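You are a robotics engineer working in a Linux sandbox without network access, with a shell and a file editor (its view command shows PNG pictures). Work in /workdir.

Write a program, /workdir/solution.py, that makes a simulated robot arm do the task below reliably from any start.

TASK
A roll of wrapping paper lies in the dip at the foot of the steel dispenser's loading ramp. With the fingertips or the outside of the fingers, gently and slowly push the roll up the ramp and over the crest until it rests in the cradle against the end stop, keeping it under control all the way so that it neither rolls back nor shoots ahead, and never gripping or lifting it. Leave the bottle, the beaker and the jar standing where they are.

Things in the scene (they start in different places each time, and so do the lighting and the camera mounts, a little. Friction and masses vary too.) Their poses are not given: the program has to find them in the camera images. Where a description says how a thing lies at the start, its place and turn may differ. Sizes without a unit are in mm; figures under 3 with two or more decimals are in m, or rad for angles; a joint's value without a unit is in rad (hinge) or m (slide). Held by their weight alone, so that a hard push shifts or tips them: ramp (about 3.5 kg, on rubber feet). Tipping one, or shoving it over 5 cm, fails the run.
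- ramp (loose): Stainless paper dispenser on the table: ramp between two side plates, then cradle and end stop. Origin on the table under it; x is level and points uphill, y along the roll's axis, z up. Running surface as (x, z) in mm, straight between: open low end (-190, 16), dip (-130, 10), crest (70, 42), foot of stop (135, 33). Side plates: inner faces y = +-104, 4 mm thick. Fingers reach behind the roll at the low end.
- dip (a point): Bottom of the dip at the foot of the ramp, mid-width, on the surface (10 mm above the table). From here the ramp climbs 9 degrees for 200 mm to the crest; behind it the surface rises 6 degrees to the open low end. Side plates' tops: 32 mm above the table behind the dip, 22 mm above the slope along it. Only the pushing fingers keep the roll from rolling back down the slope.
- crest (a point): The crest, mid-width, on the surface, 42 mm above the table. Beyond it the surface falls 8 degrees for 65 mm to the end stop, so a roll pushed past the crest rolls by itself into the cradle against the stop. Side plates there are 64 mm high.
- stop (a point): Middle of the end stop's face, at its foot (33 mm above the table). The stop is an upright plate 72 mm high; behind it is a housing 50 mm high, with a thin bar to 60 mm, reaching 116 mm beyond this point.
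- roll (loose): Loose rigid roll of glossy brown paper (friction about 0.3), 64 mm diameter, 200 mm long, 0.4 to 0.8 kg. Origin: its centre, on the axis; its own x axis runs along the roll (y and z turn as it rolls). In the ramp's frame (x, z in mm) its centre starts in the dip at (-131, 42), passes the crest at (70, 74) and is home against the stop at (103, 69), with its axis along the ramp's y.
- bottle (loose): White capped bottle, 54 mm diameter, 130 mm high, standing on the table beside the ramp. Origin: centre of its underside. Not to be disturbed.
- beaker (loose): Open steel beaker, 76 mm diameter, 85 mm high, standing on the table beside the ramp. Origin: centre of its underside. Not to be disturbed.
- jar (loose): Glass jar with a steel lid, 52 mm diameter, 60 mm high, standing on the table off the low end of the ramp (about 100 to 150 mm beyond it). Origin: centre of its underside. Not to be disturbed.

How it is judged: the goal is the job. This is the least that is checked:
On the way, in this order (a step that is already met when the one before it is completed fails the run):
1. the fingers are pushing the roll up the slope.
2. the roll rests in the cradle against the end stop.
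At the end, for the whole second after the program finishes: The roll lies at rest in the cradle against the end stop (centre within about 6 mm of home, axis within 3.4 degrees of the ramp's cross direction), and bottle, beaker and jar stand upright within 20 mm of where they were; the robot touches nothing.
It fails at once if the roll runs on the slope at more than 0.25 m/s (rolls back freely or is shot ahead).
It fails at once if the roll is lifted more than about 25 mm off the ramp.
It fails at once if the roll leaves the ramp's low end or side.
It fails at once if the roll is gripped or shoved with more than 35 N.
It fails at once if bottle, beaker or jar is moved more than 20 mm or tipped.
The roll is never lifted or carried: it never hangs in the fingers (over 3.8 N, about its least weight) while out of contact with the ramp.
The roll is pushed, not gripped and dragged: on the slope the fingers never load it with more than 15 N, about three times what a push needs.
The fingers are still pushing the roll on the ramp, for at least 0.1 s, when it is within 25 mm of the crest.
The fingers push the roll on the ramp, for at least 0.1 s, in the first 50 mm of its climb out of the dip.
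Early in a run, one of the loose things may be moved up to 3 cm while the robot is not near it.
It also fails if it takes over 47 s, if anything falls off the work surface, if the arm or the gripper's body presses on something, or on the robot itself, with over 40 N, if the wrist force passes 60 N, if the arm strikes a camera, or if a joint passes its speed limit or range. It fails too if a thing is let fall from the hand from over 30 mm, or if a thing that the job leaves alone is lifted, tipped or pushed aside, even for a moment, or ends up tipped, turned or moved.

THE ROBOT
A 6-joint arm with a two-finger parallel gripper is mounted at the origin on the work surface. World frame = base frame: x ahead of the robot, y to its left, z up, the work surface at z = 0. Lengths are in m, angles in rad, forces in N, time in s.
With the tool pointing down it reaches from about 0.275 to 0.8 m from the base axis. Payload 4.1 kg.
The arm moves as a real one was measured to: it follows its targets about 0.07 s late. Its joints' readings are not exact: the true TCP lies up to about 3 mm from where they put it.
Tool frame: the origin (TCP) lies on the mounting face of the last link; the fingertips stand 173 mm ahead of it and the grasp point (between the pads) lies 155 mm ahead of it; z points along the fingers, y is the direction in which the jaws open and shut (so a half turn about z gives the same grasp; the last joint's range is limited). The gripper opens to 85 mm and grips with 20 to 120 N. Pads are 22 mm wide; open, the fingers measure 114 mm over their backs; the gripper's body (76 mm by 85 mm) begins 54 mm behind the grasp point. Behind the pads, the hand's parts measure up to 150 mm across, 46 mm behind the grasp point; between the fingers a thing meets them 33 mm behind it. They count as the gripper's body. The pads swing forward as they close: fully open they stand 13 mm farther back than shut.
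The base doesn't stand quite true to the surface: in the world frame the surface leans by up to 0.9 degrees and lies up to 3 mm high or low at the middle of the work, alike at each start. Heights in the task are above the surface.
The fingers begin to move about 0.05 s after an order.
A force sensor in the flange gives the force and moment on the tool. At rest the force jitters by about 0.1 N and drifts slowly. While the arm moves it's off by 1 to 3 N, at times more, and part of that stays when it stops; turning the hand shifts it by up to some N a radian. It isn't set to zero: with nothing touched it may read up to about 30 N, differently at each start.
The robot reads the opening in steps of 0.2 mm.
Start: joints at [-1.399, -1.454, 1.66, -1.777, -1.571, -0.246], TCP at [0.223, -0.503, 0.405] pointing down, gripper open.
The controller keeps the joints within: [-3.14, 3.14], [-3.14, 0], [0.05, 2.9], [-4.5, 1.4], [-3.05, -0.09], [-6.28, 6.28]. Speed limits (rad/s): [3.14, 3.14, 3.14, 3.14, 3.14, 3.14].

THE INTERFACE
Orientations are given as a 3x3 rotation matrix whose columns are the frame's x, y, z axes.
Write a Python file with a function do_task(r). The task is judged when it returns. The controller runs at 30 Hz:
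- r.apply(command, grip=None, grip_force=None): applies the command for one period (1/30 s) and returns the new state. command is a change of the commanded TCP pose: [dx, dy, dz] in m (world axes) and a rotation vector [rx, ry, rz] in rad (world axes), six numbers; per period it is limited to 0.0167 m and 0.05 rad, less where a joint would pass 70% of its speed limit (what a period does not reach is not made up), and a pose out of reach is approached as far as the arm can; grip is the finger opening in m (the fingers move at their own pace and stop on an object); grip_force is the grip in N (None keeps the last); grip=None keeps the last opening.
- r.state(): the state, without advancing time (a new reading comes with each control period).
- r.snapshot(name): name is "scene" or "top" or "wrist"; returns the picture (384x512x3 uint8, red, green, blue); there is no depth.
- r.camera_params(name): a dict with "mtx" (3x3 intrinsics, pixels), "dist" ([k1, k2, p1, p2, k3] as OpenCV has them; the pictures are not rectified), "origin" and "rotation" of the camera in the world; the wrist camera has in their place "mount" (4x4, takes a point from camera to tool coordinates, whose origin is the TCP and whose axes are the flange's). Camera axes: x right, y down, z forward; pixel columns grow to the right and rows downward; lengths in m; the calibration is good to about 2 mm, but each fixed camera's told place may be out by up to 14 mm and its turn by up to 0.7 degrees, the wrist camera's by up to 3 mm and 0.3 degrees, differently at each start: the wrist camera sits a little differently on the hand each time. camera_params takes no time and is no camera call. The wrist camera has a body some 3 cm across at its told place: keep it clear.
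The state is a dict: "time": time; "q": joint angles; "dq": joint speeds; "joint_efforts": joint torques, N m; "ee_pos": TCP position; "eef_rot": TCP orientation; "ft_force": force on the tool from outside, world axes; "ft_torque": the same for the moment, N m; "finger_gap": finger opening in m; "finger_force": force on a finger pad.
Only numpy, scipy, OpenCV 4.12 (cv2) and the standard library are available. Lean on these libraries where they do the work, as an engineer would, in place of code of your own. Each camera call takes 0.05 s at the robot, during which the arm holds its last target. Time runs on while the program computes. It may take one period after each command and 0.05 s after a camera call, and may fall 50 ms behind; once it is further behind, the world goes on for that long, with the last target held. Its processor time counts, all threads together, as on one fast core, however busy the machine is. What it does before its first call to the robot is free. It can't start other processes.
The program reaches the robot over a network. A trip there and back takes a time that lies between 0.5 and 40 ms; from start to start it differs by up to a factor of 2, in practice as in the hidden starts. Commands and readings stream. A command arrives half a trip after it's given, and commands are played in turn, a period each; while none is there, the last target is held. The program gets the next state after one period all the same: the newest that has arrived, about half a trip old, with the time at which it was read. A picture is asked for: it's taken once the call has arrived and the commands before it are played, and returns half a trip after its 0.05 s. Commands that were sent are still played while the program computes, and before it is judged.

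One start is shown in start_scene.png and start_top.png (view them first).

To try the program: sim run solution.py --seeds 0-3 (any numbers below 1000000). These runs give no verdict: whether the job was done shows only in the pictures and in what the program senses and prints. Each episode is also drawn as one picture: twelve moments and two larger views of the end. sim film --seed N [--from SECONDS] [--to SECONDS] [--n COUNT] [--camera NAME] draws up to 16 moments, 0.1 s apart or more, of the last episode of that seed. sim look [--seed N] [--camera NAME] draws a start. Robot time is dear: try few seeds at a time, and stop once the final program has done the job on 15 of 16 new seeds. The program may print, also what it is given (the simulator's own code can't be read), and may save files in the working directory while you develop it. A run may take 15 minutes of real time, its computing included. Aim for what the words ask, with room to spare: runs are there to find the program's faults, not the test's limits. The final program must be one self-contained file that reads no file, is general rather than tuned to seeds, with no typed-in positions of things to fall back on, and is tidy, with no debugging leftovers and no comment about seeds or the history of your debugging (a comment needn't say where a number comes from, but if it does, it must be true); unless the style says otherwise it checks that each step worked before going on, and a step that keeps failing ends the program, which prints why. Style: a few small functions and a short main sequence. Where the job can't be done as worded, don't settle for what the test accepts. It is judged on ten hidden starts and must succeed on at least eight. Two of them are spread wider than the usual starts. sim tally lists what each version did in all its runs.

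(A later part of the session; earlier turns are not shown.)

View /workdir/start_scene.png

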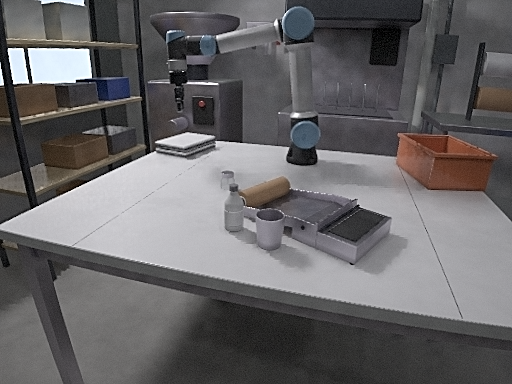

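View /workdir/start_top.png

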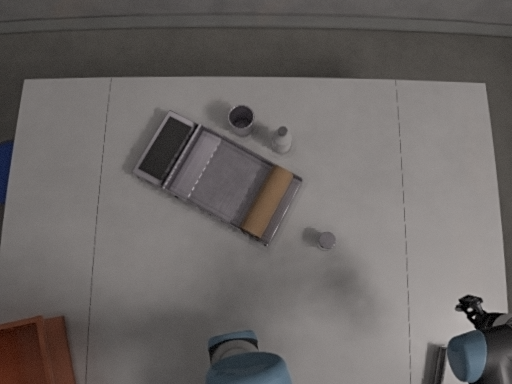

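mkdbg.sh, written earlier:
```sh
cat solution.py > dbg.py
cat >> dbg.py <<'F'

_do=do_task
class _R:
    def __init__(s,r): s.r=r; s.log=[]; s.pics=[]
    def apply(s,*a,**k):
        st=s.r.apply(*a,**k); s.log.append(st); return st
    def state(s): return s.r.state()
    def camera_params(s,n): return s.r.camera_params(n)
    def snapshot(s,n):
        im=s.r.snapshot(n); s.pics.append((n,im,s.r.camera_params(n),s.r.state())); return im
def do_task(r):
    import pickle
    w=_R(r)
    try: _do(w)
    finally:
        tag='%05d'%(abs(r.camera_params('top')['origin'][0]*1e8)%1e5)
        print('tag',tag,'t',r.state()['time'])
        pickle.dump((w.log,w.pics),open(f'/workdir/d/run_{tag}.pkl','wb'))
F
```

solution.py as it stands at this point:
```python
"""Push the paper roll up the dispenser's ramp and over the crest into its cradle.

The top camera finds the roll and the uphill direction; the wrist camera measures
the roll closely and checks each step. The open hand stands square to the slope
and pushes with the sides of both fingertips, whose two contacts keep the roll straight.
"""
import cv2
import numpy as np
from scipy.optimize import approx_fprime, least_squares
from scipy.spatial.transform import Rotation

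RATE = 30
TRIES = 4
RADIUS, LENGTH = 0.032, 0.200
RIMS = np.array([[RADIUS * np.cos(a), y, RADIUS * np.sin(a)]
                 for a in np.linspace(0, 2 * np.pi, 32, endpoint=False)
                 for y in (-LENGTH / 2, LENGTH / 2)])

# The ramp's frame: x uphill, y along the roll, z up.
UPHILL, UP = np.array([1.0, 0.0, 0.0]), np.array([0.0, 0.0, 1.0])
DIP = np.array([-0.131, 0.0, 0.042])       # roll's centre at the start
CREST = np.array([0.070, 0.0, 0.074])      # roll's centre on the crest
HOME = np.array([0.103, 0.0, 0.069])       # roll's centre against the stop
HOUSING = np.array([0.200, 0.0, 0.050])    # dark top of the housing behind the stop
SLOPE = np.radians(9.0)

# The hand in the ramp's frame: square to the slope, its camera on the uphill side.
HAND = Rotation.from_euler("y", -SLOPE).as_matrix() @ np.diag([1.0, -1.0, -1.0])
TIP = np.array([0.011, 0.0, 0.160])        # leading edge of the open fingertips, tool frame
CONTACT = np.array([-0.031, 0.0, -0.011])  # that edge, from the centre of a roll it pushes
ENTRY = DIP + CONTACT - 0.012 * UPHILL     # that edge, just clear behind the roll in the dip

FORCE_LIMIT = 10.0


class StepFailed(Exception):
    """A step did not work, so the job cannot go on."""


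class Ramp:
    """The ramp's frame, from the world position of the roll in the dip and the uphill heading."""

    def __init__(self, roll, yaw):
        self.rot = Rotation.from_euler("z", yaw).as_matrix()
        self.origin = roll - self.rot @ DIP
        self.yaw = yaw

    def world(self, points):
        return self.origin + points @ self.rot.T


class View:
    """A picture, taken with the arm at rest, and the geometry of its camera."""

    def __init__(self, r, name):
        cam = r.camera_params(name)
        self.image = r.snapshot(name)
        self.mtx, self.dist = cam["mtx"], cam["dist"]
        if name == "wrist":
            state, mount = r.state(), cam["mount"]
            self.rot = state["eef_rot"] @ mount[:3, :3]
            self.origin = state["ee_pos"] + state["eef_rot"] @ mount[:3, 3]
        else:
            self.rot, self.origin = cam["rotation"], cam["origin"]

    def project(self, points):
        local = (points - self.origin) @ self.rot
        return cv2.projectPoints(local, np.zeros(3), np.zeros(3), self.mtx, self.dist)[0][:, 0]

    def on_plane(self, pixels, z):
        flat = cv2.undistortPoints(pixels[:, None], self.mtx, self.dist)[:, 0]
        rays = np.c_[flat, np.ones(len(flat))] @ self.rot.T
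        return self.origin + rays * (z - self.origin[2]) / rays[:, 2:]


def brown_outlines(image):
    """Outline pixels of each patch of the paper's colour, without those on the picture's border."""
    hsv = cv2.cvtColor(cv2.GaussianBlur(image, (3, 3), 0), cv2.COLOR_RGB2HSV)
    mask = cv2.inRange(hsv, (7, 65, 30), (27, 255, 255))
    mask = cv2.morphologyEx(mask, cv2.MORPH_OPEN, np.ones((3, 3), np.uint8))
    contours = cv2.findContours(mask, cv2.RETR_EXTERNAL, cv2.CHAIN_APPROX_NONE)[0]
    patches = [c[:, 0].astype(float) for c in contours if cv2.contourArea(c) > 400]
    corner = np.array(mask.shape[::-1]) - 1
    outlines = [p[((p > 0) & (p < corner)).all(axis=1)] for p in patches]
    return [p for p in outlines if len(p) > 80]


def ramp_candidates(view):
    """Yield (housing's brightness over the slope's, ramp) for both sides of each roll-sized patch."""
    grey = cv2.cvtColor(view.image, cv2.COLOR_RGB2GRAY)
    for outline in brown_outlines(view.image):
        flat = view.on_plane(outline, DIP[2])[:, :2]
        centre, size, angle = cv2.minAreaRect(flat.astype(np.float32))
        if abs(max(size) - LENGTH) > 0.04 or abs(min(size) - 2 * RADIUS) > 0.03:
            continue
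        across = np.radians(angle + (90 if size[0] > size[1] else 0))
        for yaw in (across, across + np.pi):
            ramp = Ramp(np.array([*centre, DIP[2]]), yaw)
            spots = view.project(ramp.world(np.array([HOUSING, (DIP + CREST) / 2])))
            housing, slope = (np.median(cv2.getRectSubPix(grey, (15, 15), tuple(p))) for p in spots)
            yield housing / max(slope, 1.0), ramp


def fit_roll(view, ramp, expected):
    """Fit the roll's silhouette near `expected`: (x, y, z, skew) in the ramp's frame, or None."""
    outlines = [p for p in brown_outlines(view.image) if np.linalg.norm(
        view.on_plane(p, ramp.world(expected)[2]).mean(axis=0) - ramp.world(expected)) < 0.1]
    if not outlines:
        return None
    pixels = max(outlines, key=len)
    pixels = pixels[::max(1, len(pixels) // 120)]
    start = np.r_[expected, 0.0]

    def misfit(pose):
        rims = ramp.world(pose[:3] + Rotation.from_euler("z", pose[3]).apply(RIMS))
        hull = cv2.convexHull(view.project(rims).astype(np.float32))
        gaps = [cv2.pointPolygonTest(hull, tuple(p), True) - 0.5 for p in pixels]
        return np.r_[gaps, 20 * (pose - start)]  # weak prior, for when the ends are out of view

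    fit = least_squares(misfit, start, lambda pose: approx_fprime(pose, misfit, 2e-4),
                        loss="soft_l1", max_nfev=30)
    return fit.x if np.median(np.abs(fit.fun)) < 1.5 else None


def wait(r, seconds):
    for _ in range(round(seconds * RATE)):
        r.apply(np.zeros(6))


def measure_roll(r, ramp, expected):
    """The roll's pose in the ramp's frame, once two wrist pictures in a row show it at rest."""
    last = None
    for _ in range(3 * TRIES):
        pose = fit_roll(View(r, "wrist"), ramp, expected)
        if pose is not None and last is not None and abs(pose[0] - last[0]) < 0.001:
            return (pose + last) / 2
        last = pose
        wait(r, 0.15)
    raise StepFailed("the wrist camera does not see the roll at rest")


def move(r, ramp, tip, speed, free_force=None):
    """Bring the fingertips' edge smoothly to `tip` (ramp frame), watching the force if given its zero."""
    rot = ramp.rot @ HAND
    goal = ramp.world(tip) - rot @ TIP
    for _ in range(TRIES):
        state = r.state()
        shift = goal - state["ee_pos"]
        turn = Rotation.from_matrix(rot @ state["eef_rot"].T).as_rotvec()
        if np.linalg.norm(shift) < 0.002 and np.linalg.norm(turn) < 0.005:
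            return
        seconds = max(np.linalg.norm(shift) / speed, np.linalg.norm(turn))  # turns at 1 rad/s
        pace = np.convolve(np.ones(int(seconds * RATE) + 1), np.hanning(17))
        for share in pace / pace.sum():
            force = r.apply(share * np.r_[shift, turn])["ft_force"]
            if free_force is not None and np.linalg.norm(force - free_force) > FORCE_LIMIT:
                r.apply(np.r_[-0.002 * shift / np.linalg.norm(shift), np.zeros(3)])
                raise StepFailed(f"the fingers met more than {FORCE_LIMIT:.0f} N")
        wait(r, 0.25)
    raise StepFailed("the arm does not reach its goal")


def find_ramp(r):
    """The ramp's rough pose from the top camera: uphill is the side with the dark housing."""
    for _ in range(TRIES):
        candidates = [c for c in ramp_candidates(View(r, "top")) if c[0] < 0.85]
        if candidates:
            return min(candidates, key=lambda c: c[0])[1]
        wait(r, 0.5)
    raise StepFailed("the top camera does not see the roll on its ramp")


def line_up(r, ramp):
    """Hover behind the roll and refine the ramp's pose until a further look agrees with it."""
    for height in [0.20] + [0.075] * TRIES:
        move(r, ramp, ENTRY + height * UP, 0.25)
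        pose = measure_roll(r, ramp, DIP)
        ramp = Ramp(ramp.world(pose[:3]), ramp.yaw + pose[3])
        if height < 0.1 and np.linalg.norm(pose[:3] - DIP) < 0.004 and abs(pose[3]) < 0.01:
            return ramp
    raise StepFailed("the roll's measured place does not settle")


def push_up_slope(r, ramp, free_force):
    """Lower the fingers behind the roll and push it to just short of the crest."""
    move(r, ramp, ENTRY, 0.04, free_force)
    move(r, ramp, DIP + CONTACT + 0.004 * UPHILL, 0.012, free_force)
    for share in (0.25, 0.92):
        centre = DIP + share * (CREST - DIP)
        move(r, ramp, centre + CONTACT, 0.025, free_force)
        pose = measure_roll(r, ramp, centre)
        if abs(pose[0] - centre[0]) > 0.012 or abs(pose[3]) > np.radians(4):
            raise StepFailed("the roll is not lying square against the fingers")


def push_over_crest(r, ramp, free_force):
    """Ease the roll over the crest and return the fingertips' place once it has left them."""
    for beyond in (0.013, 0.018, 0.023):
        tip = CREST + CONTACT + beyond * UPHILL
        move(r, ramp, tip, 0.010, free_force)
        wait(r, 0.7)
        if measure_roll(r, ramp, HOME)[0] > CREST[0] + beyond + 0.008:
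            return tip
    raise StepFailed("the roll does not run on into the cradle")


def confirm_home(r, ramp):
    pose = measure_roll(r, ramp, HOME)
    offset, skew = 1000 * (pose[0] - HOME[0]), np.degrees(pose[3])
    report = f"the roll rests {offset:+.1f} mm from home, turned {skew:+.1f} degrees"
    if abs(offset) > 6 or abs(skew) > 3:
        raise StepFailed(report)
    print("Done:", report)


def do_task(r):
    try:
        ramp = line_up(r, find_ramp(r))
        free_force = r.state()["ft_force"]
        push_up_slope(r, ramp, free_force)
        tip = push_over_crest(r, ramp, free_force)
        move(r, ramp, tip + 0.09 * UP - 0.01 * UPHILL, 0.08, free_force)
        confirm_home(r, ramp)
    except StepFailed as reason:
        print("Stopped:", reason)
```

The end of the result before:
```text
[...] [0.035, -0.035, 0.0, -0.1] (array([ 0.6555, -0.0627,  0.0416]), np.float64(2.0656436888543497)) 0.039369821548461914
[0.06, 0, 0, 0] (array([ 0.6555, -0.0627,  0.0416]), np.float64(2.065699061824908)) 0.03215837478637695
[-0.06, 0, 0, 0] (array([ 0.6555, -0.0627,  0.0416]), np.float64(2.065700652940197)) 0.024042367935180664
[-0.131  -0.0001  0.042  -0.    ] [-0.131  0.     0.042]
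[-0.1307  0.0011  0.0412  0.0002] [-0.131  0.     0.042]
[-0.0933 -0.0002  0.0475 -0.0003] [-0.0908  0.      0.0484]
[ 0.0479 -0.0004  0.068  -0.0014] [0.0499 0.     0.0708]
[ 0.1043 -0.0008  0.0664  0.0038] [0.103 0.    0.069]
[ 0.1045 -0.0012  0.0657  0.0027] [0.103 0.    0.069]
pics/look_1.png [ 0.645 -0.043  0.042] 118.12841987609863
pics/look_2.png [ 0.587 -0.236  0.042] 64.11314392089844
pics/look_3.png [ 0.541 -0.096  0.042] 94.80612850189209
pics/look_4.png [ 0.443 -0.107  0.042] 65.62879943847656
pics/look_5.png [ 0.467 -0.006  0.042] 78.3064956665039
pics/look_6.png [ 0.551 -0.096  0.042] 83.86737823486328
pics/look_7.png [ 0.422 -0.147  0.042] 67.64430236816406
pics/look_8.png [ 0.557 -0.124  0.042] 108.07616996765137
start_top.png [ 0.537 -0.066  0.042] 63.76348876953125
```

```bash
cd /workdir; sh mkdbg.sh; sim run dbg.py --seeds 2,5,7,8 2>&1 || sim run dbg.py --seeds 2-5
```

```text
seed 2: ran (27.68 s)
  peaks (forces smoothed over 0.04 s; joint_speed as a share of its limit): {'wrist_N': 3.05, 'joint_speed': 0.22}
  printed:
    Done: the roll rests +1.5 mm from home, turned +0.2 degrees
    tag 13171 t 26.375
seed 5: ran (28.02 s, 0.06 s of it while the program computed)
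  peaks (forces smoothed over 0.04 s; joint_speed as a share of its limit): {'wrist_N': 2.65, 'joint_speed': 0.24}
  printed:
    Done: the roll rests +1.8 mm from home, turned +0.2 degrees
    tag 12257 t 26.65
seed 7: ran (27.92 s)
  peaks (forces smoothed over 0.04 s; joint_speed as a share of its limit): {'wrist_N': 2.25, 'joint_speed': 0.25}
  printed:
    Done: the roll rests +2.0 mm from home, turned +0.1 degrees
    tag 14881 t 26.6
seed 8: ran (28.43 s, 0.07 s of it while the program computed)
  peaks (forces smoothed over 0.04 s; joint_speed as a share of its limit): {'wrist_N': 2.08, 'joint_speed': 0.23}
  printed:
    Done: the roll rests +1.6 mm from home, turned -0.0 degrees
    tag 98729 t 27.0583
seed 2 drawn, picture: /workdir/pics/film_6_2.png
seed 5 drawn, picture: /workdir/pics/film_6_5.png
seed 7 drawn, picture: /workdir/pics/film_6_7.png
seed 8 drawn, picture: /workdir/pics/film_6_8.png
4 run
```

```bash
cd /workdir; cat > ana.py <<'E'
import pickle,sys,cv2,numpy as np,solution as S
np.set_printoptions(precision=1,suppress=True,linewidth=150)
class R:
    def __init__(s,p): s.p=p
    def camera_params(s,n): return s.p[2]
    def snapshot(s,n): return s.p[1]
    def state(s): return s.p[3]
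rows=[]
for tag in sys.argv[1:]:
    log,pics=pickle.load(open(f'd/run_{tag}.pkl','rb'))
    print(tag,len(pics),'ratios',[round(float(c[0]),2) for c in S.ramp_candidates(S.View(R(pics[0]),'top'))])
    top=S.find_ramp(R(pics[0]))
    p=S.fit_roll(S.View(R(pics[-9]),'wrist'),top,S.DIP); ramp=S.Ramp(top.world(p[:3]),top.yaw+p[3])
    print('  roll',ramp.world(S.DIP)*1000,np.degrees(ramp.yaw)%360//1,'top err',(p[:3]-S.DIP)*1000, 'first',(S.fit_roll(S.View(R(pics[1]),'wrist'),ramp,S.DIP)[:3]-S.DIP)*1000)
    print('  ',[ (S.fit_roll(S.View(R(pics[i]),'wrist'),ramp,e)-np.r_[e,0])*[1e3,1e3,1e3,57.3] for i,e in ((-7,S.DIP+.25*(S.CREST-S.DIP)),(-5,S.DIP+.92*(S.CREST-S.DIP)),(-1,S.HOME))])
    t=np.array([s['time'] for s in log]);F=np.array([s['ft_force'] for s in log]);t0=pics[-9][3]['time'];F=(F-pics[-9][3]['ft_force'])@ramp.rot
    sat=[]
    for n,im,c,st in pics:
        m=np.zeros(im.shape[:2],np.uint8); o=max([o for o in S.brown_outlines(im) if o[:,1].mean()<300],key=len); cv2.fillConvexPoly(m,cv2.convexHull(o.astype(np.int32)),1); m=cv2.erode(m,np.ones((7,7)))
        h=cv2.cvtColor(cv2.GaussianBlur(im,(3,3),0),cv2.COLOR_RGB2HSV); sat.append(np.r_[np.percentile(h[m>0],[2,98],axis=0).T.ravel(),np.percentile(h[:230][m[:230]==0][:,1],90)])
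    print('   maxF',np.linalg.norm(F[t>t0],axis=1).max().round(1),'hsv lo',np.min(sat,0),'hi',np.max(sat,0))
    ims=[]
    for i in (0,-9,-5,-1):
        o=pics[i][1].copy()
        for c in S.brown_outlines(o): c=c.astype(int); o[c[:,1],c[:,0]]=(0,255,0)
        ims.append(o[...,::-1])
    g=np.full((384,512,3),255,np.uint8)
    for k,col in enumerate([(0,0,255),(0,160,0),(255,0,0)]): cv2.polylines(g,[np.c_[t*17,192-F[:,k]*20].astype(np.int32)],False,col)
    for v in (-5,0,5): cv2.line(g,(0,192-v*20),(511,192-v*20),(150,150,150))
    rows.append(cv2.resize(np.hstack(ims+[g]),None,fx=.65,fy=.65,interpolation=cv2.INTER_AREA))
cv2.imwrite('m.png',np.vstack(rows))
E
python3 ana.py 13171 12257 14881 98729; sim film --seed 5 --from 8 --to 26 --n 12 --camera scene
```

View /workdir/m.png

View /workdir/pics/film_6_5.png

```text
13171 13 ratios [0.54, 0.99]
  roll [ 577.1 -214.2   43.8] 64.0 top err [-8.5  6.3  1.8] first [ 0.5 -0.3 -1.6]
   [array([-3.3, -0.8, -0.5, -0.3]), array([-3.2, -0.9, -0.9, -0.2]), array([ 1.5, -0.1, -1. ,  0.2])]
   maxF 3.9 hsv lo [ 14.  15.  28. 110.  57. 108.  13.] hi [ 15.  16.  94. 115.  83. 201.  54.]
12257 13 ratios [0.65, 0.95]
  roll [469.   -9.8  41. ] 76.0 top err [ 4. -4. -1.] first [ 0.4 -0.1 -0.7]
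   [array([ 1.2, -1. , -0. , -0.3]), array([ 1.2, -0.2, -1.3, -0.2]), array([ 1.7,  0.1, -1.7,  0.3])]
   maxF 3.5 hsv lo [ 15.  16.  76. 101.  65. 120.  14.] hi [ 15.  17.  94. 107.  93. 193.  50.]
14881 13 ratios [0.53, 0.98]
  roll [ 440.2 -142.8   42.8] 72.0 top err [ 1.5 -0.9  0.8] first [-0.1 -0.2 -1.5]
   [array([-1.2, -0.4, -0.7, -0.1]), array([-0.9,  0.4, -2.2,  0. ]), array([ 1.9, -0.4, -1.5,  0.1])]
   maxF 3.1 hsv lo [15. 16. 78. 96. 66. 97. 11.] hi [ 16.  17.  92. 106.  97. 175.  52.]
98729 13 ratios [0.36, 1.18]
  roll [ 562.5 -124.8   43.9] 108.0 top err [ 5.3 -2.8  1.9] first [ 0.4 -0.8 -1.9]
   [array([-1.6, -0.4, -0.6, -0.2]), array([-1.2, -0.2, -2.7, -0.2]), array([ 1.6, -1. , -2.5, -0. ])]
   maxF 2.8 hsv lo [ 11.  15.   3. 106.  43.  69.  20.] hi [ 14. 120.  95. 146.  93. 191.  47.]
picture: /workdir/pics/part_0_5.png
```

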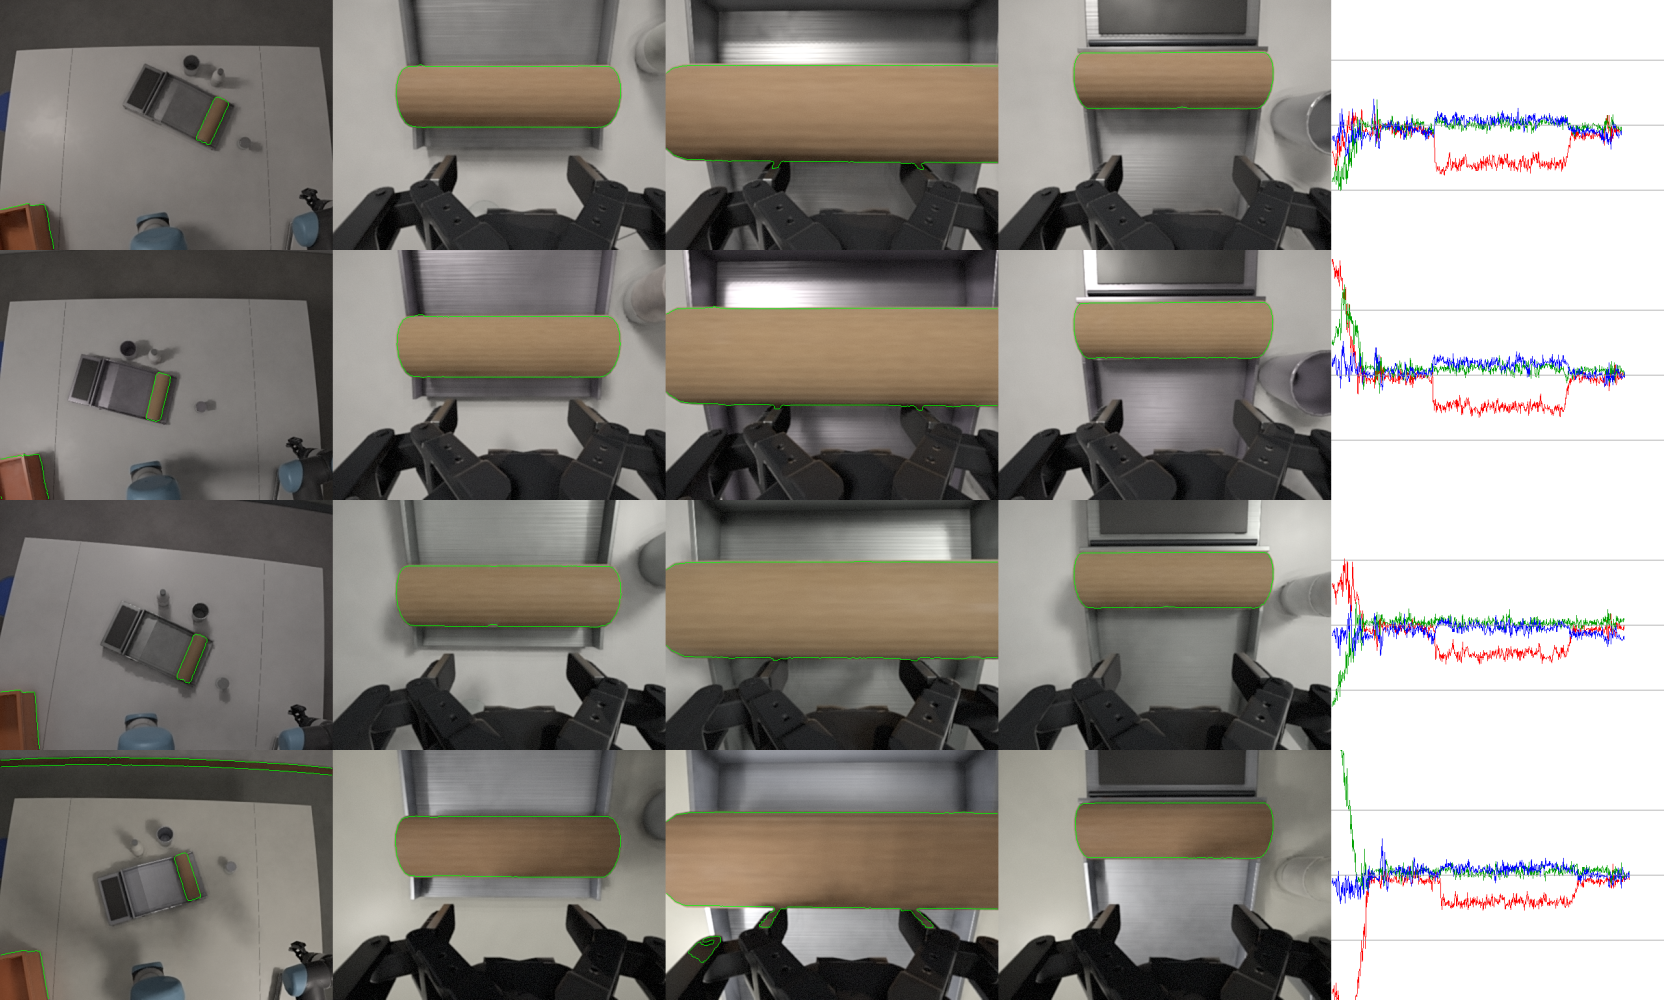

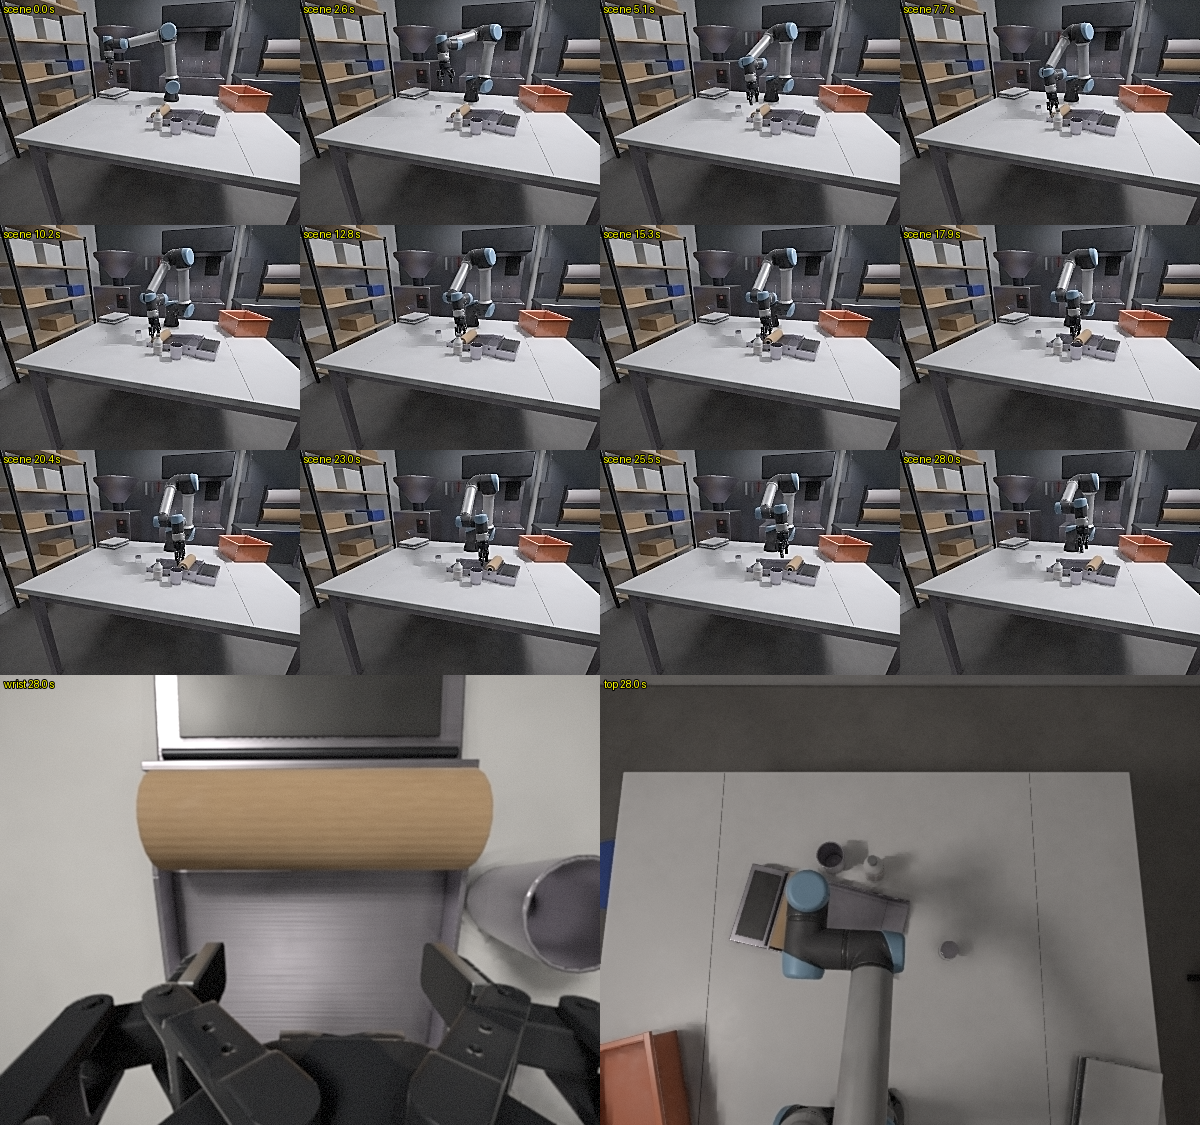

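```bash
cd /workdir; for s in $(seq 20 59); do sim look --seed $s --camera top; done > looks.txt; cat > t3.py <<'E'
import pickle,cv2,numpy as np,solution as S
P,I,st=pickle.load(open('d/probe.pkl','rb'))
class R:
    def camera_params(s,n): return P[n]
    def snapshot(s,n): return s.im
r=R();ims=[]
for l in open('looks.txt'):
    f=l.split()[-1]; r.im=cv2.imread(f)[...,::-1].copy(); v=S.View(r,'top')
    c=sorted(S.ramp_candidates(v),key=lambda c:c[0])
    h=cv2.cvtColor(cv2.GaussianBlur(r.im,(3,3),0),cv2.COLOR_RGB2HSV)
    o=r.im.copy()
    if c:
        a=c[0][1]; px=v.project(a.world(S.DIP+np.array([[x,y,.025] for x in np.linspace(-.015,.015,5) for y in np.linspace(-.07,.07,15)]))).astype(int)
        print(f[-11:],[round(float(k[0]),2) for k in c],a.world(S.DIP).round(2),np.degrees(a.yaw)%360//1,np.percentile(h[px[:,1],px[:,0]],[5,95],axis=0).T.ravel().round(),'table',np.median(h[250:300,130:380].reshape(-1,3),0))
        cv2.circle(o,tuple(int(k) for k in v.project(a.world(S.HOUSING[None]))[0]),4,(255,0,0),-1)
    else: print(f,'NONE')
    for c in S.brown_outlines(r.im): c=c.astype(int); o[c[:,1],c[:,0]]=(0,255,0)
    ims.append(cv2.resize(o[50:330,70:440,::-1],(259,196),interpolation=cv2.INTER_AREA))
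cv2.imwrite('m.png',np.vstack([np.hstack(ims[i:i+8]) for i in range(0,40,8)]))
E
python3 t3.py
```

View /workdir/m.png

```text
look_10.png [0.33, 1.4] [ 0.48 -0.09  0.04] 90.0 [ 14.  15.  93.  98.  98. 116.] table [ 12.  12. 108.]
look_11.png [0.71, 0.94] [ 0.43 -0.13  0.04] 63.0 [ 13.  14.  92. 101.  89. 109.] table [ 15.  17. 117.]
look_12.png [0.59, 0.97] [ 0.61 -0.17  0.04] 100.0 [ 14.  15.  90. 100.  82.  98.] table [ 15.   9. 118.]
look_13.png [0.35, 0.98] [ 0.46 -0.19  0.04] 65.0 [ 13.  14.  98. 104.  93. 102.] table [ 15.  20. 121.]
look_14.png [0.55, 0.96] [ 0.55 -0.25  0.04] 96.0 [ 12.  13.  92. 106.  89. 117.] table [ 12.  10. 125.]
look_15.png [0.34, 0.96] [ 0.58 -0.24  0.04] 84.0 [ 14.  15.  81.  88.  96. 112.] table [ 25.  13. 116.]
look_16.png [0.57, 1.03] [ 0.71 -0.1   0.04] 102.0 [ 13.  14.  96. 103.  84.  97.] table [ 15.  14. 132.]
look_17.png [0.39, 0.97] [ 0.54 -0.12  0.04] 78.0 [ 12.  13. 101. 106.  94. 102.] table [  8.  17. 120.]
look_18.png [0.36, 0.98] [ 0.55 -0.12  0.04] 60.0 [ 15.  16.  95. 101. 103. 116.] table [ 20.  13. 119.]
look_19.png [0.72, 0.95] [ 0.45 -0.07  0.04] 76.0 [ 15.  16.  98. 107.  77. 103.] table [ 17.  15. 119.]
look_20.png [0.38, 1.06] [ 0.7  -0.18  0.04] 96.0 [ 15.  16.  94. 100.  77. 104.] table [ 15.  13. 121.]
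look_21.png [0.32, 1.12] [ 0.59 -0.21  0.04] 84.0 [ 14.  14.  98. 102. 101. 114.] table [ 18.   8. 128.]
look_22.png [0.72, 0.94] [ 0.52 -0.06  0.04] 79.0 [ 14.  14.  97. 107.  95. 123.] table [  6.  21. 129.]
look_23.png [0.34, 0.65] [ 0.51 -0.02  0.04] 73.0 [ 13.  14.  97. 102. 106. 117.] table [ 15.  11. 137.]
look_24.png [0.41, 1.15] [ 0.57 -0.12  0.04] 90.0 [ 14.  15.  83.  87.  94. 120.] table [ 13.  15. 124.]
look_25.png [0.7, 1.01] [ 0.58 -0.04  0.04] 119.0 [ 13.  15.  84.  90.  95. 103.] table [ 10.  10. 134.]
look_26.png [0.49, 0.96] [ 0.53 -0.12  0.04] 84.0 [ 13.  14.  88.  93.  98. 107.] table [  6.  10. 121.]
look_27.png [0.56, 0.97] [ 0.59 -0.2   0.04] 104.0 [ 14.  15. 101. 107.  80. 105.] table [ 13.  14. 131.]
look_28.png [0.31, 1.01] [ 0.52 -0.26  0.04] 98.0 [ 14.  15.  89.  94.  90. 114.] table [ 20.  21. 118.]
look_29.png [0.36, 1.02] [ 0.52 -0.05  0.04] 75.0 [ 15.  16.  98. 103.  83. 105.] table [ 15.  11. 120.]
look_30.png [0.43, 0.98] [ 0.55 -0.11  0.04] 63.0 [14. 15. 91. 97. 83. 98.] table [ 15.  14. 131.]
look_31.png [0.22, 1.02] [0.57 0.05 0.04] 113.0 [ 12.  13.  84.  91.  96. 113.] table [ 12.  20. 122.]
look_32.png [0.38, 1.02] [ 0.6  -0.23  0.04] 102.0 [ 13.  14.  75.  80.  90. 111.] table [  0.   2. 118.]
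look_33.png [0.53, 0.95] [ 0.55 -0.16  0.04] 111.0 [ 13.  14. 100. 104. 104. 126.] table [ 15.  19. 126.]
look_34.png [0.48, 0.96] [ 0.63 -0.25  0.04] 119.0 [ 13.  14.  98. 104.  92. 114.] table [ 19.  15. 119.]
look_35.png [0.45, 0.71] [ 0.53 -0.07  0.04] 110.0 [ 14.  15.  98. 104.  88. 117.] table [ 18.  20. 130.]
look_36.png [0.42, 1.01] [ 0.54 -0.18  0.04] 99.0 [ 14.  15. 103. 110.  72.  92.] table [  9.  12. 146.]
look_37.png [0.53, 0.97] [0.43 0.   0.04] 67.0 [ 15.  15.  98. 104.  87. 115.] table [ 15.  12. 118.]
look_38.png [0.58, 0.95] [ 0.59 -0.15  0.04] 101.0 [ 14.  15.  96. 103.  86. 114.] table [ 18.  11. 123.]
look_39.png [0.57, 0.97] [ 0.49 -0.04  0.04] 99.0 [14. 15. 86. 92. 78. 98.] table [ 15.  13. 116.]
look_40.png [0.32, 1.01] [ 0.55 -0.11  0.04] 120.0 [ 15.  16.  93.  98.  99. 122.] table [  5.  12. 108.]
look_41.png [0.41, 0.77] [ 0.48 -0.29  0.04] 73.0 [ 14.  14.  98. 103.  95. 121.] table [ 10.  12. 135.]
look_42.png [0.33, 0.92] [0.44 0.03 0.04] 58.0 [ 14.  14. 100. 106.  80. 117.] table [ 12.  11. 119.]
look_43.png [0.36, 1.05] [0.65 0.03 0.04] 117.0 [ 14.  15.  98. 106.  72. 101.] table [ 15.  12. 123.]
look_44.png [0.65, 0.98] [ 0.46 -0.2   0.04] 96.0 [ 12.  13.  85.  91.  75. 104.] table [ 12.   9. 131.]
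look_45.png [0.32, 0.84] [ 0.45 -0.08  0.04] 71.0 [ 13.  14. 102. 105. 106. 123.] table [ 13.  16. 126.]
look_46.png [0.37, 0.99] [ 0.58 -0.23  0.04] 105.0 [ 14.  15.  97. 103.  75. 102.] table [ 10.  11. 133.]
look_47.png [0.36, 0.88] [ 0.58 -0.13  0.04] 79.0 [ 14.  15.  98. 104.  99. 123.] table [ 13.  11. 142.]
look_48.png [0.61, 1.1] [ 0.44 -0.1   0.04] 71.0 [12. 13. 92. 98. 74. 95.] table [ 11.  14. 118.]
look_49.png [0.88, 0.94] [ 0.64 -0.02  0.04] 83.0 [ 13.  14.  96. 102.  90. 117.] table [ 10.  11. 123.]
```

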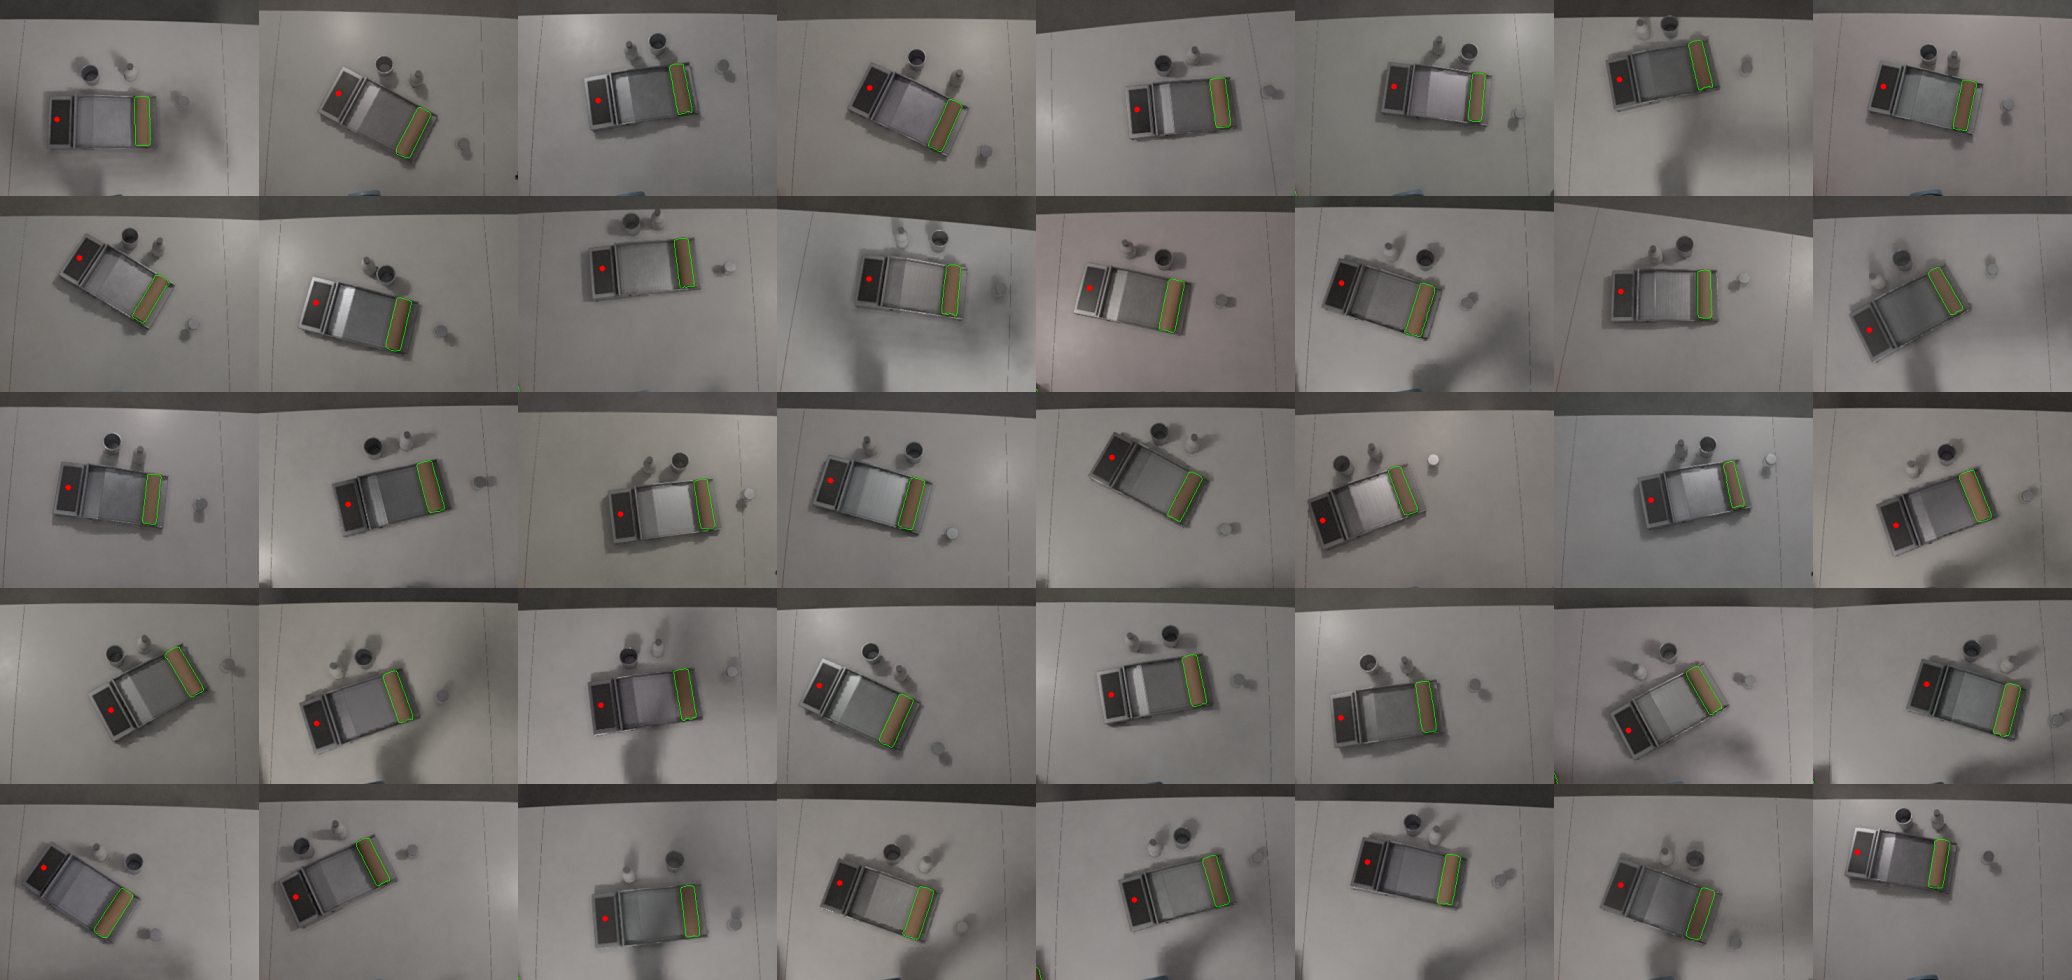

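```bash
cd /workdir; python3 - <<'E'
s=open('solution.py').read()
a=s.index('def ramp_candidates'); b=s.index('def fit_roll')
s=s[:a]+'''def ramp_candidates(view):
    """Yield (edge contrast of the far end over the mirrored place, ramp) for roll-sized patches."""
    grey = cv2.GaussianBlur(cv2.cvtColor(view.image, cv2.COLOR_RGB2GRAY), (5, 5), 0)
    edges = cv2.morphologyEx(grey, cv2.MORPH_GRADIENT, np.ones((3, 3), np.uint8))

    def far_end_edges(ramp):
        pixels = view.project(ramp.world(FAR_END)).astype(np.float32)
        return cv2.remap(edges, pixels[None], None, cv2.INTER_LINEAR).mean()

    for outline in brown_outlines(view.image):
        flat = view.on_plane(outline, DIP[2])[:, :2]
        centre, size, angle = cv2.minAreaRect(flat.astype(np.float32))
        if abs(max(size) - LENGTH) < 0.04 and abs(min(size) - 2 * RADIUS) < 0.03:
            across = np.radians(angle + (90 if size[0] > size[1] else 0))
            ramps = [Ramp(np.array([*centre, DIP[2]]), yaw) for yaw in (across, across + np.pi)]
            behind, ahead = sorted(ramps, key=far_end_edges)
            yield far_end_edges(ahead) / max(far_end_edges(behind), 1.0), ahead


'''+s[b:]
s=s.replace('''HOUSING = np.array([0.200, 0.0, 0.050])    # dark top of the housing behind the stop
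''','''FAR_END = np.mgrid[0.11:0.26:40j, -0.115:0.115:60j, 0.05:0.05:1j].reshape(3, -1).T  # stop, housing
''')
s=s.replace('''uphill is the side with the dark housing."""''','''uphill is where stop and housing show edges."""''')
s=s.replace("if c[0] < 0.85]","if c[0] > 1.4]").replace("return min(candidates","return max(candidates")
s=s.replace("(7, 65, 30)","(7, 56, 30)")
open('solution.py','w').write(s)
E
sed -i 's/S.HOUSING\[None\]/S.FAR_END.mean(0)[None]/; s/key=lambda c:c\[0\]/key=lambda c:-c[0]/' t3.py; python3 t3.py | cut -c1-50; python3 t1.py; python3 ana.py 13171 12257 14881 98729
```

```text
look_10.png [3.84] [ 0.48 -0.09  0.04] 90.0 [ 14. 
look_11.png [9.75] [ 0.43 -0.13  0.04] 63.0 [ 13. 
look_12.png [9.8] [ 0.61 -0.16  0.04] 100.0 [ 14. 
look_13.png [7.8] [ 0.46 -0.19  0.04] 64.0 [ 13.  
look_14.png [9.88] [ 0.55 -0.25  0.04] 96.0 [ 12. 
look_15.png [11.31] [ 0.58 -0.24  0.04] 83.0 [ 14.
look_16.png [7.12] [ 0.71 -0.1   0.04] 103.0 [ 13.
look_17.png [8.56] [ 0.54 -0.12  0.04] 78.0 [ 12. 
look_18.png [9.09] [ 0.55 -0.12  0.04] 58.0 [ 15. 
look_19.png [14.67] [ 0.45 -0.07  0.04] 77.0 [ 15.
look_20.png [6.41] [ 0.7  -0.18  0.04] 96.0 [ 15. 
look_21.png [5.47] [ 0.59 -0.21  0.04] 84.0 [ 14. 
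look_22.png [14.43] [ 0.52 -0.06  0.04] 79.0 [ 14.
look_23.png [6.75] [ 0.51 -0.02  0.04] 73.0 [ 13. 
look_24.png [4.52] [ 0.57 -0.12  0.04] 91.0 [ 14. 
look_25.png [9.11] [ 0.58 -0.04  0.04] 119.0 [ 13.
look_26.png [7.13] [ 0.53 -0.12  0.04] 83.0 [ 13. 
look_27.png [6.66] [ 0.59 -0.2   0.04] 104.0 [ 14.
look_28.png [10.01] [ 0.52 -0.26  0.04] 98.0 [ 14.
look_29.png [9.66] [ 0.51 -0.05  0.04] 75.0 [ 15. 
look_30.png [8.14] [ 0.55 -0.11  0.04] 63.0 [14. 1
look_31.png [12.1] [0.57 0.05 0.04] 113.0 [ 12.  1
look_32.png [10.19] [ 0.6  -0.23  0.04] 102.0 [ 13
look_33.png [8.54] [ 0.55 -0.16  0.04] 111.0 [ 13.
look_34.png [15.45] [ 0.63 -0.25  0.04] 119.0 [ 13
look_35.png [8.03] [ 0.53 -0.07  0.04] 109.0 [ 15.
look_36.png [8.63] [ 0.54 -0.18  0.04] 99.0 [ 14. 
look_37.png [15.03] [0.43 0.   0.04] 67.0 [ 15.  1
look_38.png [9.14] [ 0.59 -0.15  0.04] 101.0 [ 14.
look_39.png [8.98] [ 0.49 -0.04  0.04] 100.0 [14. 
look_40.png [9.86] [ 0.55 -0.11  0.04] 120.0 [ 15.
look_41.png [3.77] [ 0.48 -0.29  0.04] 73.0 [ 14. 
look_42.png [6.5] [0.44 0.03 0.04] 58.0 [ 14.  14.
look_43.png [10.95] [0.65 0.03 0.04] 117.0 [ 14.  
look_44.png [5.55] [ 0.46 -0.2   0.04] 96.0 [ 12. 
look_45.png [6.41] [ 0.45 -0.08  0.04] 70.0 [ 13. 
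look_46.png [11.97] [ 0.58 -0.23  0.04] 105.0 [ 14
look_47.png [6.0] [ 0.58 -0.13  0.04] 79.0 [ 14.  
look_48.png [4.91] [ 0.44 -0.1   0.04] 71.0 [12. 1
look_49.png [13.2] [ 0.65 -0.02  0.04] 83.0 [ 13. 
pics/look_1.png [ 0.646 -0.042  0.042] 117.62292098999025
pics/look_2.png [ 0.587 -0.236  0.042] 64.5953140258789
pics/look_3.png [ 0.542 -0.096  0.042] 96.18616437911987
pics/look_4.png [ 0.442 -0.107  0.042] 65.83531188964844
pics/look_5.png [ 0.468 -0.005  0.042] 78.04622650146484
pics/look_6.png [ 0.549 -0.096  0.042] 83.82672882080078
pics/look_7.png [ 0.423 -0.147  0.042] 68.07648468017578
pics/look_8.png [ 0.558 -0.125  0.042] 107.56891059875488
start_top.png [ 0.537 -0.067  0.042] 63.31631088256836
13171 13 ratios [10.48]
  roll [ 577.2 -214.    44.7] 64.0 top err [-8.3  7.   2.7] first [ 0.6 -0.2  0.1]
   [array([-3.4, -2. , -0.2, -0.2]), array([-3.3, -1.5, -0.9, -0.1]), array([ 1.3,  0.2, -0.6,  0.2])]
   maxF 3.9 hsv lo [ 14.  15.   9. 110.  53. 108.  13.] hi [ 15.  16.  91. 115.  82. 201.  44.]
12257 13 ratios [13.73]
  roll [468.9  -9.6  42. ] 76.0 top err [ 3.3 -3.1 -0. ] first [ 0.3 -0.2  0.8]
   [array([ 1.2, -2. ,  0.1, -0.4]), array([ 1.2, -1.5, -1.2, -0.2]), array([ 1.6, -0.4, -1.5,  0.3])]
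   maxF 3.5 hsv lo [ 15.  16.  56. 101.  64. 120.  14.] hi [ 15.  17.  89. 107.  92. 193.  41.]
14881 13 ratios [9.66]
  roll [ 440.3 -142.9   43.8] 72.0 top err [ 1.1 -0.7  1.8] first [ 0.  -0.3  0.4]
   [array([-1.1, -1.2, -0.5,  0. ]), array([-0.7, -0.7, -1.9,  0. ]), array([ 1.9, -0.1, -1.7,  0.2])]
   maxF 3.1 hsv lo [14. 16. 78. 96. 64. 97. 11.] hi [ 16.  17.  90. 106.  93. 175.  40.]
98729 13 ratios [6.94]
  roll [ 562.5 -124.8   44.4] 108.0 top err [ 5.  -2.2  2.4] first [ 0.  -0.9 -0.1]
   [array([-1.7, -1. , -0.6, -0.2]), array([-1.1, -0.9, -2.5, -0.3]), array([ 1.4, -1. , -2.1,  0. ])]
   maxF 2.8 hsv lo [ 11.  15.   3. 106.  43.  69.  20.] hi [ 14. 120.  91. 145.  93. 193.  38.]
```

```bash
cd /workdir; sim run solution.py --seeds 100-107
```

```text
seed 100: ran (23.04 s)
  peaks (forces smoothed over 0.04 s; joint_speed as a share of its limit): {'wrist_N': 3.42, 'joint_speed': 0.23}
  printed:
    Stopped: the wrist camera does not see the roll at rest
seed 101: ran (28.28 s)
  peaks (forces smoothed over 0.04 s; joint_speed as a share of its limit): {'wrist_N': 2.18, 'joint_speed': 0.23}
  printed:
    Done: the roll rests +1.6 mm from home, turned -0.0 degrees
seed 102: ran (16.85 s, 0.05 s of it while the program computed)
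  peaks (forces smoothed over 0.04 s; joint_speed as a share of its limit): {'wrist_N': 2.25, 'joint_speed': 0.25}
  printed:
    Stopped: the wrist camera does not see the roll at rest
seed 103: ran (28.63 s)
  peaks (forces smoothed over 0.04 s; joint_speed as a share of its limit): {'wrist_N': 2.19, 'joint_speed': 0.25}
  printed:
    Done: the roll rests +1.1 mm from home, turned +0.1 degrees
seed 104: ran (27.62 s)
  peaks (forces smoothed over 0.04 s; joint_speed as a share of its limit): {'wrist_N': 2.49, 'joint_speed': 0.24}
  printed:
    Done: the roll rests +1.4 mm from home, turned +0.1 degrees
seed 105: ran (28.09 s)
  peaks (forces smoothed over 0.04 s; joint_speed as a share of its limit): {'wrist_N': 3.17, 'joint_speed': 0.22}
  printed:
    Done: the roll rests +1.5 mm from home, turned +0.1 degrees
seed 106: ran (28.17 s)
  peaks (forces smoothed over 0.04 s; joint_speed as a share of its limit): {'wrist_N': 2.26, 'joint_speed': 0.26}
  printed:
    Done: the roll rests +1.4 mm from home, turned -0.0 degrees
seed 107: ran (28.43 s)
  peaks (forces smoothed over 0.04 s; joint_speed as a share of its limit): {'wrist_N': 3.37, 'joint_speed': 0.23}
  printed:
    Done: the roll rests +1.9 mm from home, turned +0.1 degrees
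seed 100 drawn, picture: /workdir/pics/film_14_100.png
seed 101 drawn, picture: /workdir/pics/film_14_101.png
seed 102 drawn, picture: /workdir/pics/film_14_102.png
seed 103 drawn, picture: /workdir/pics/film_14_103.png
seed 104 drawn, picture: /workdir/pics/film_14_104.png
seed 105 drawn, picture: /workdir/pics/film_14_105.png
seed 106 drawn, picture: /workdir/pics/film_14_106.png
seed 107 drawn, picture: /workdir/pics/film_14_107.png
8 run
```

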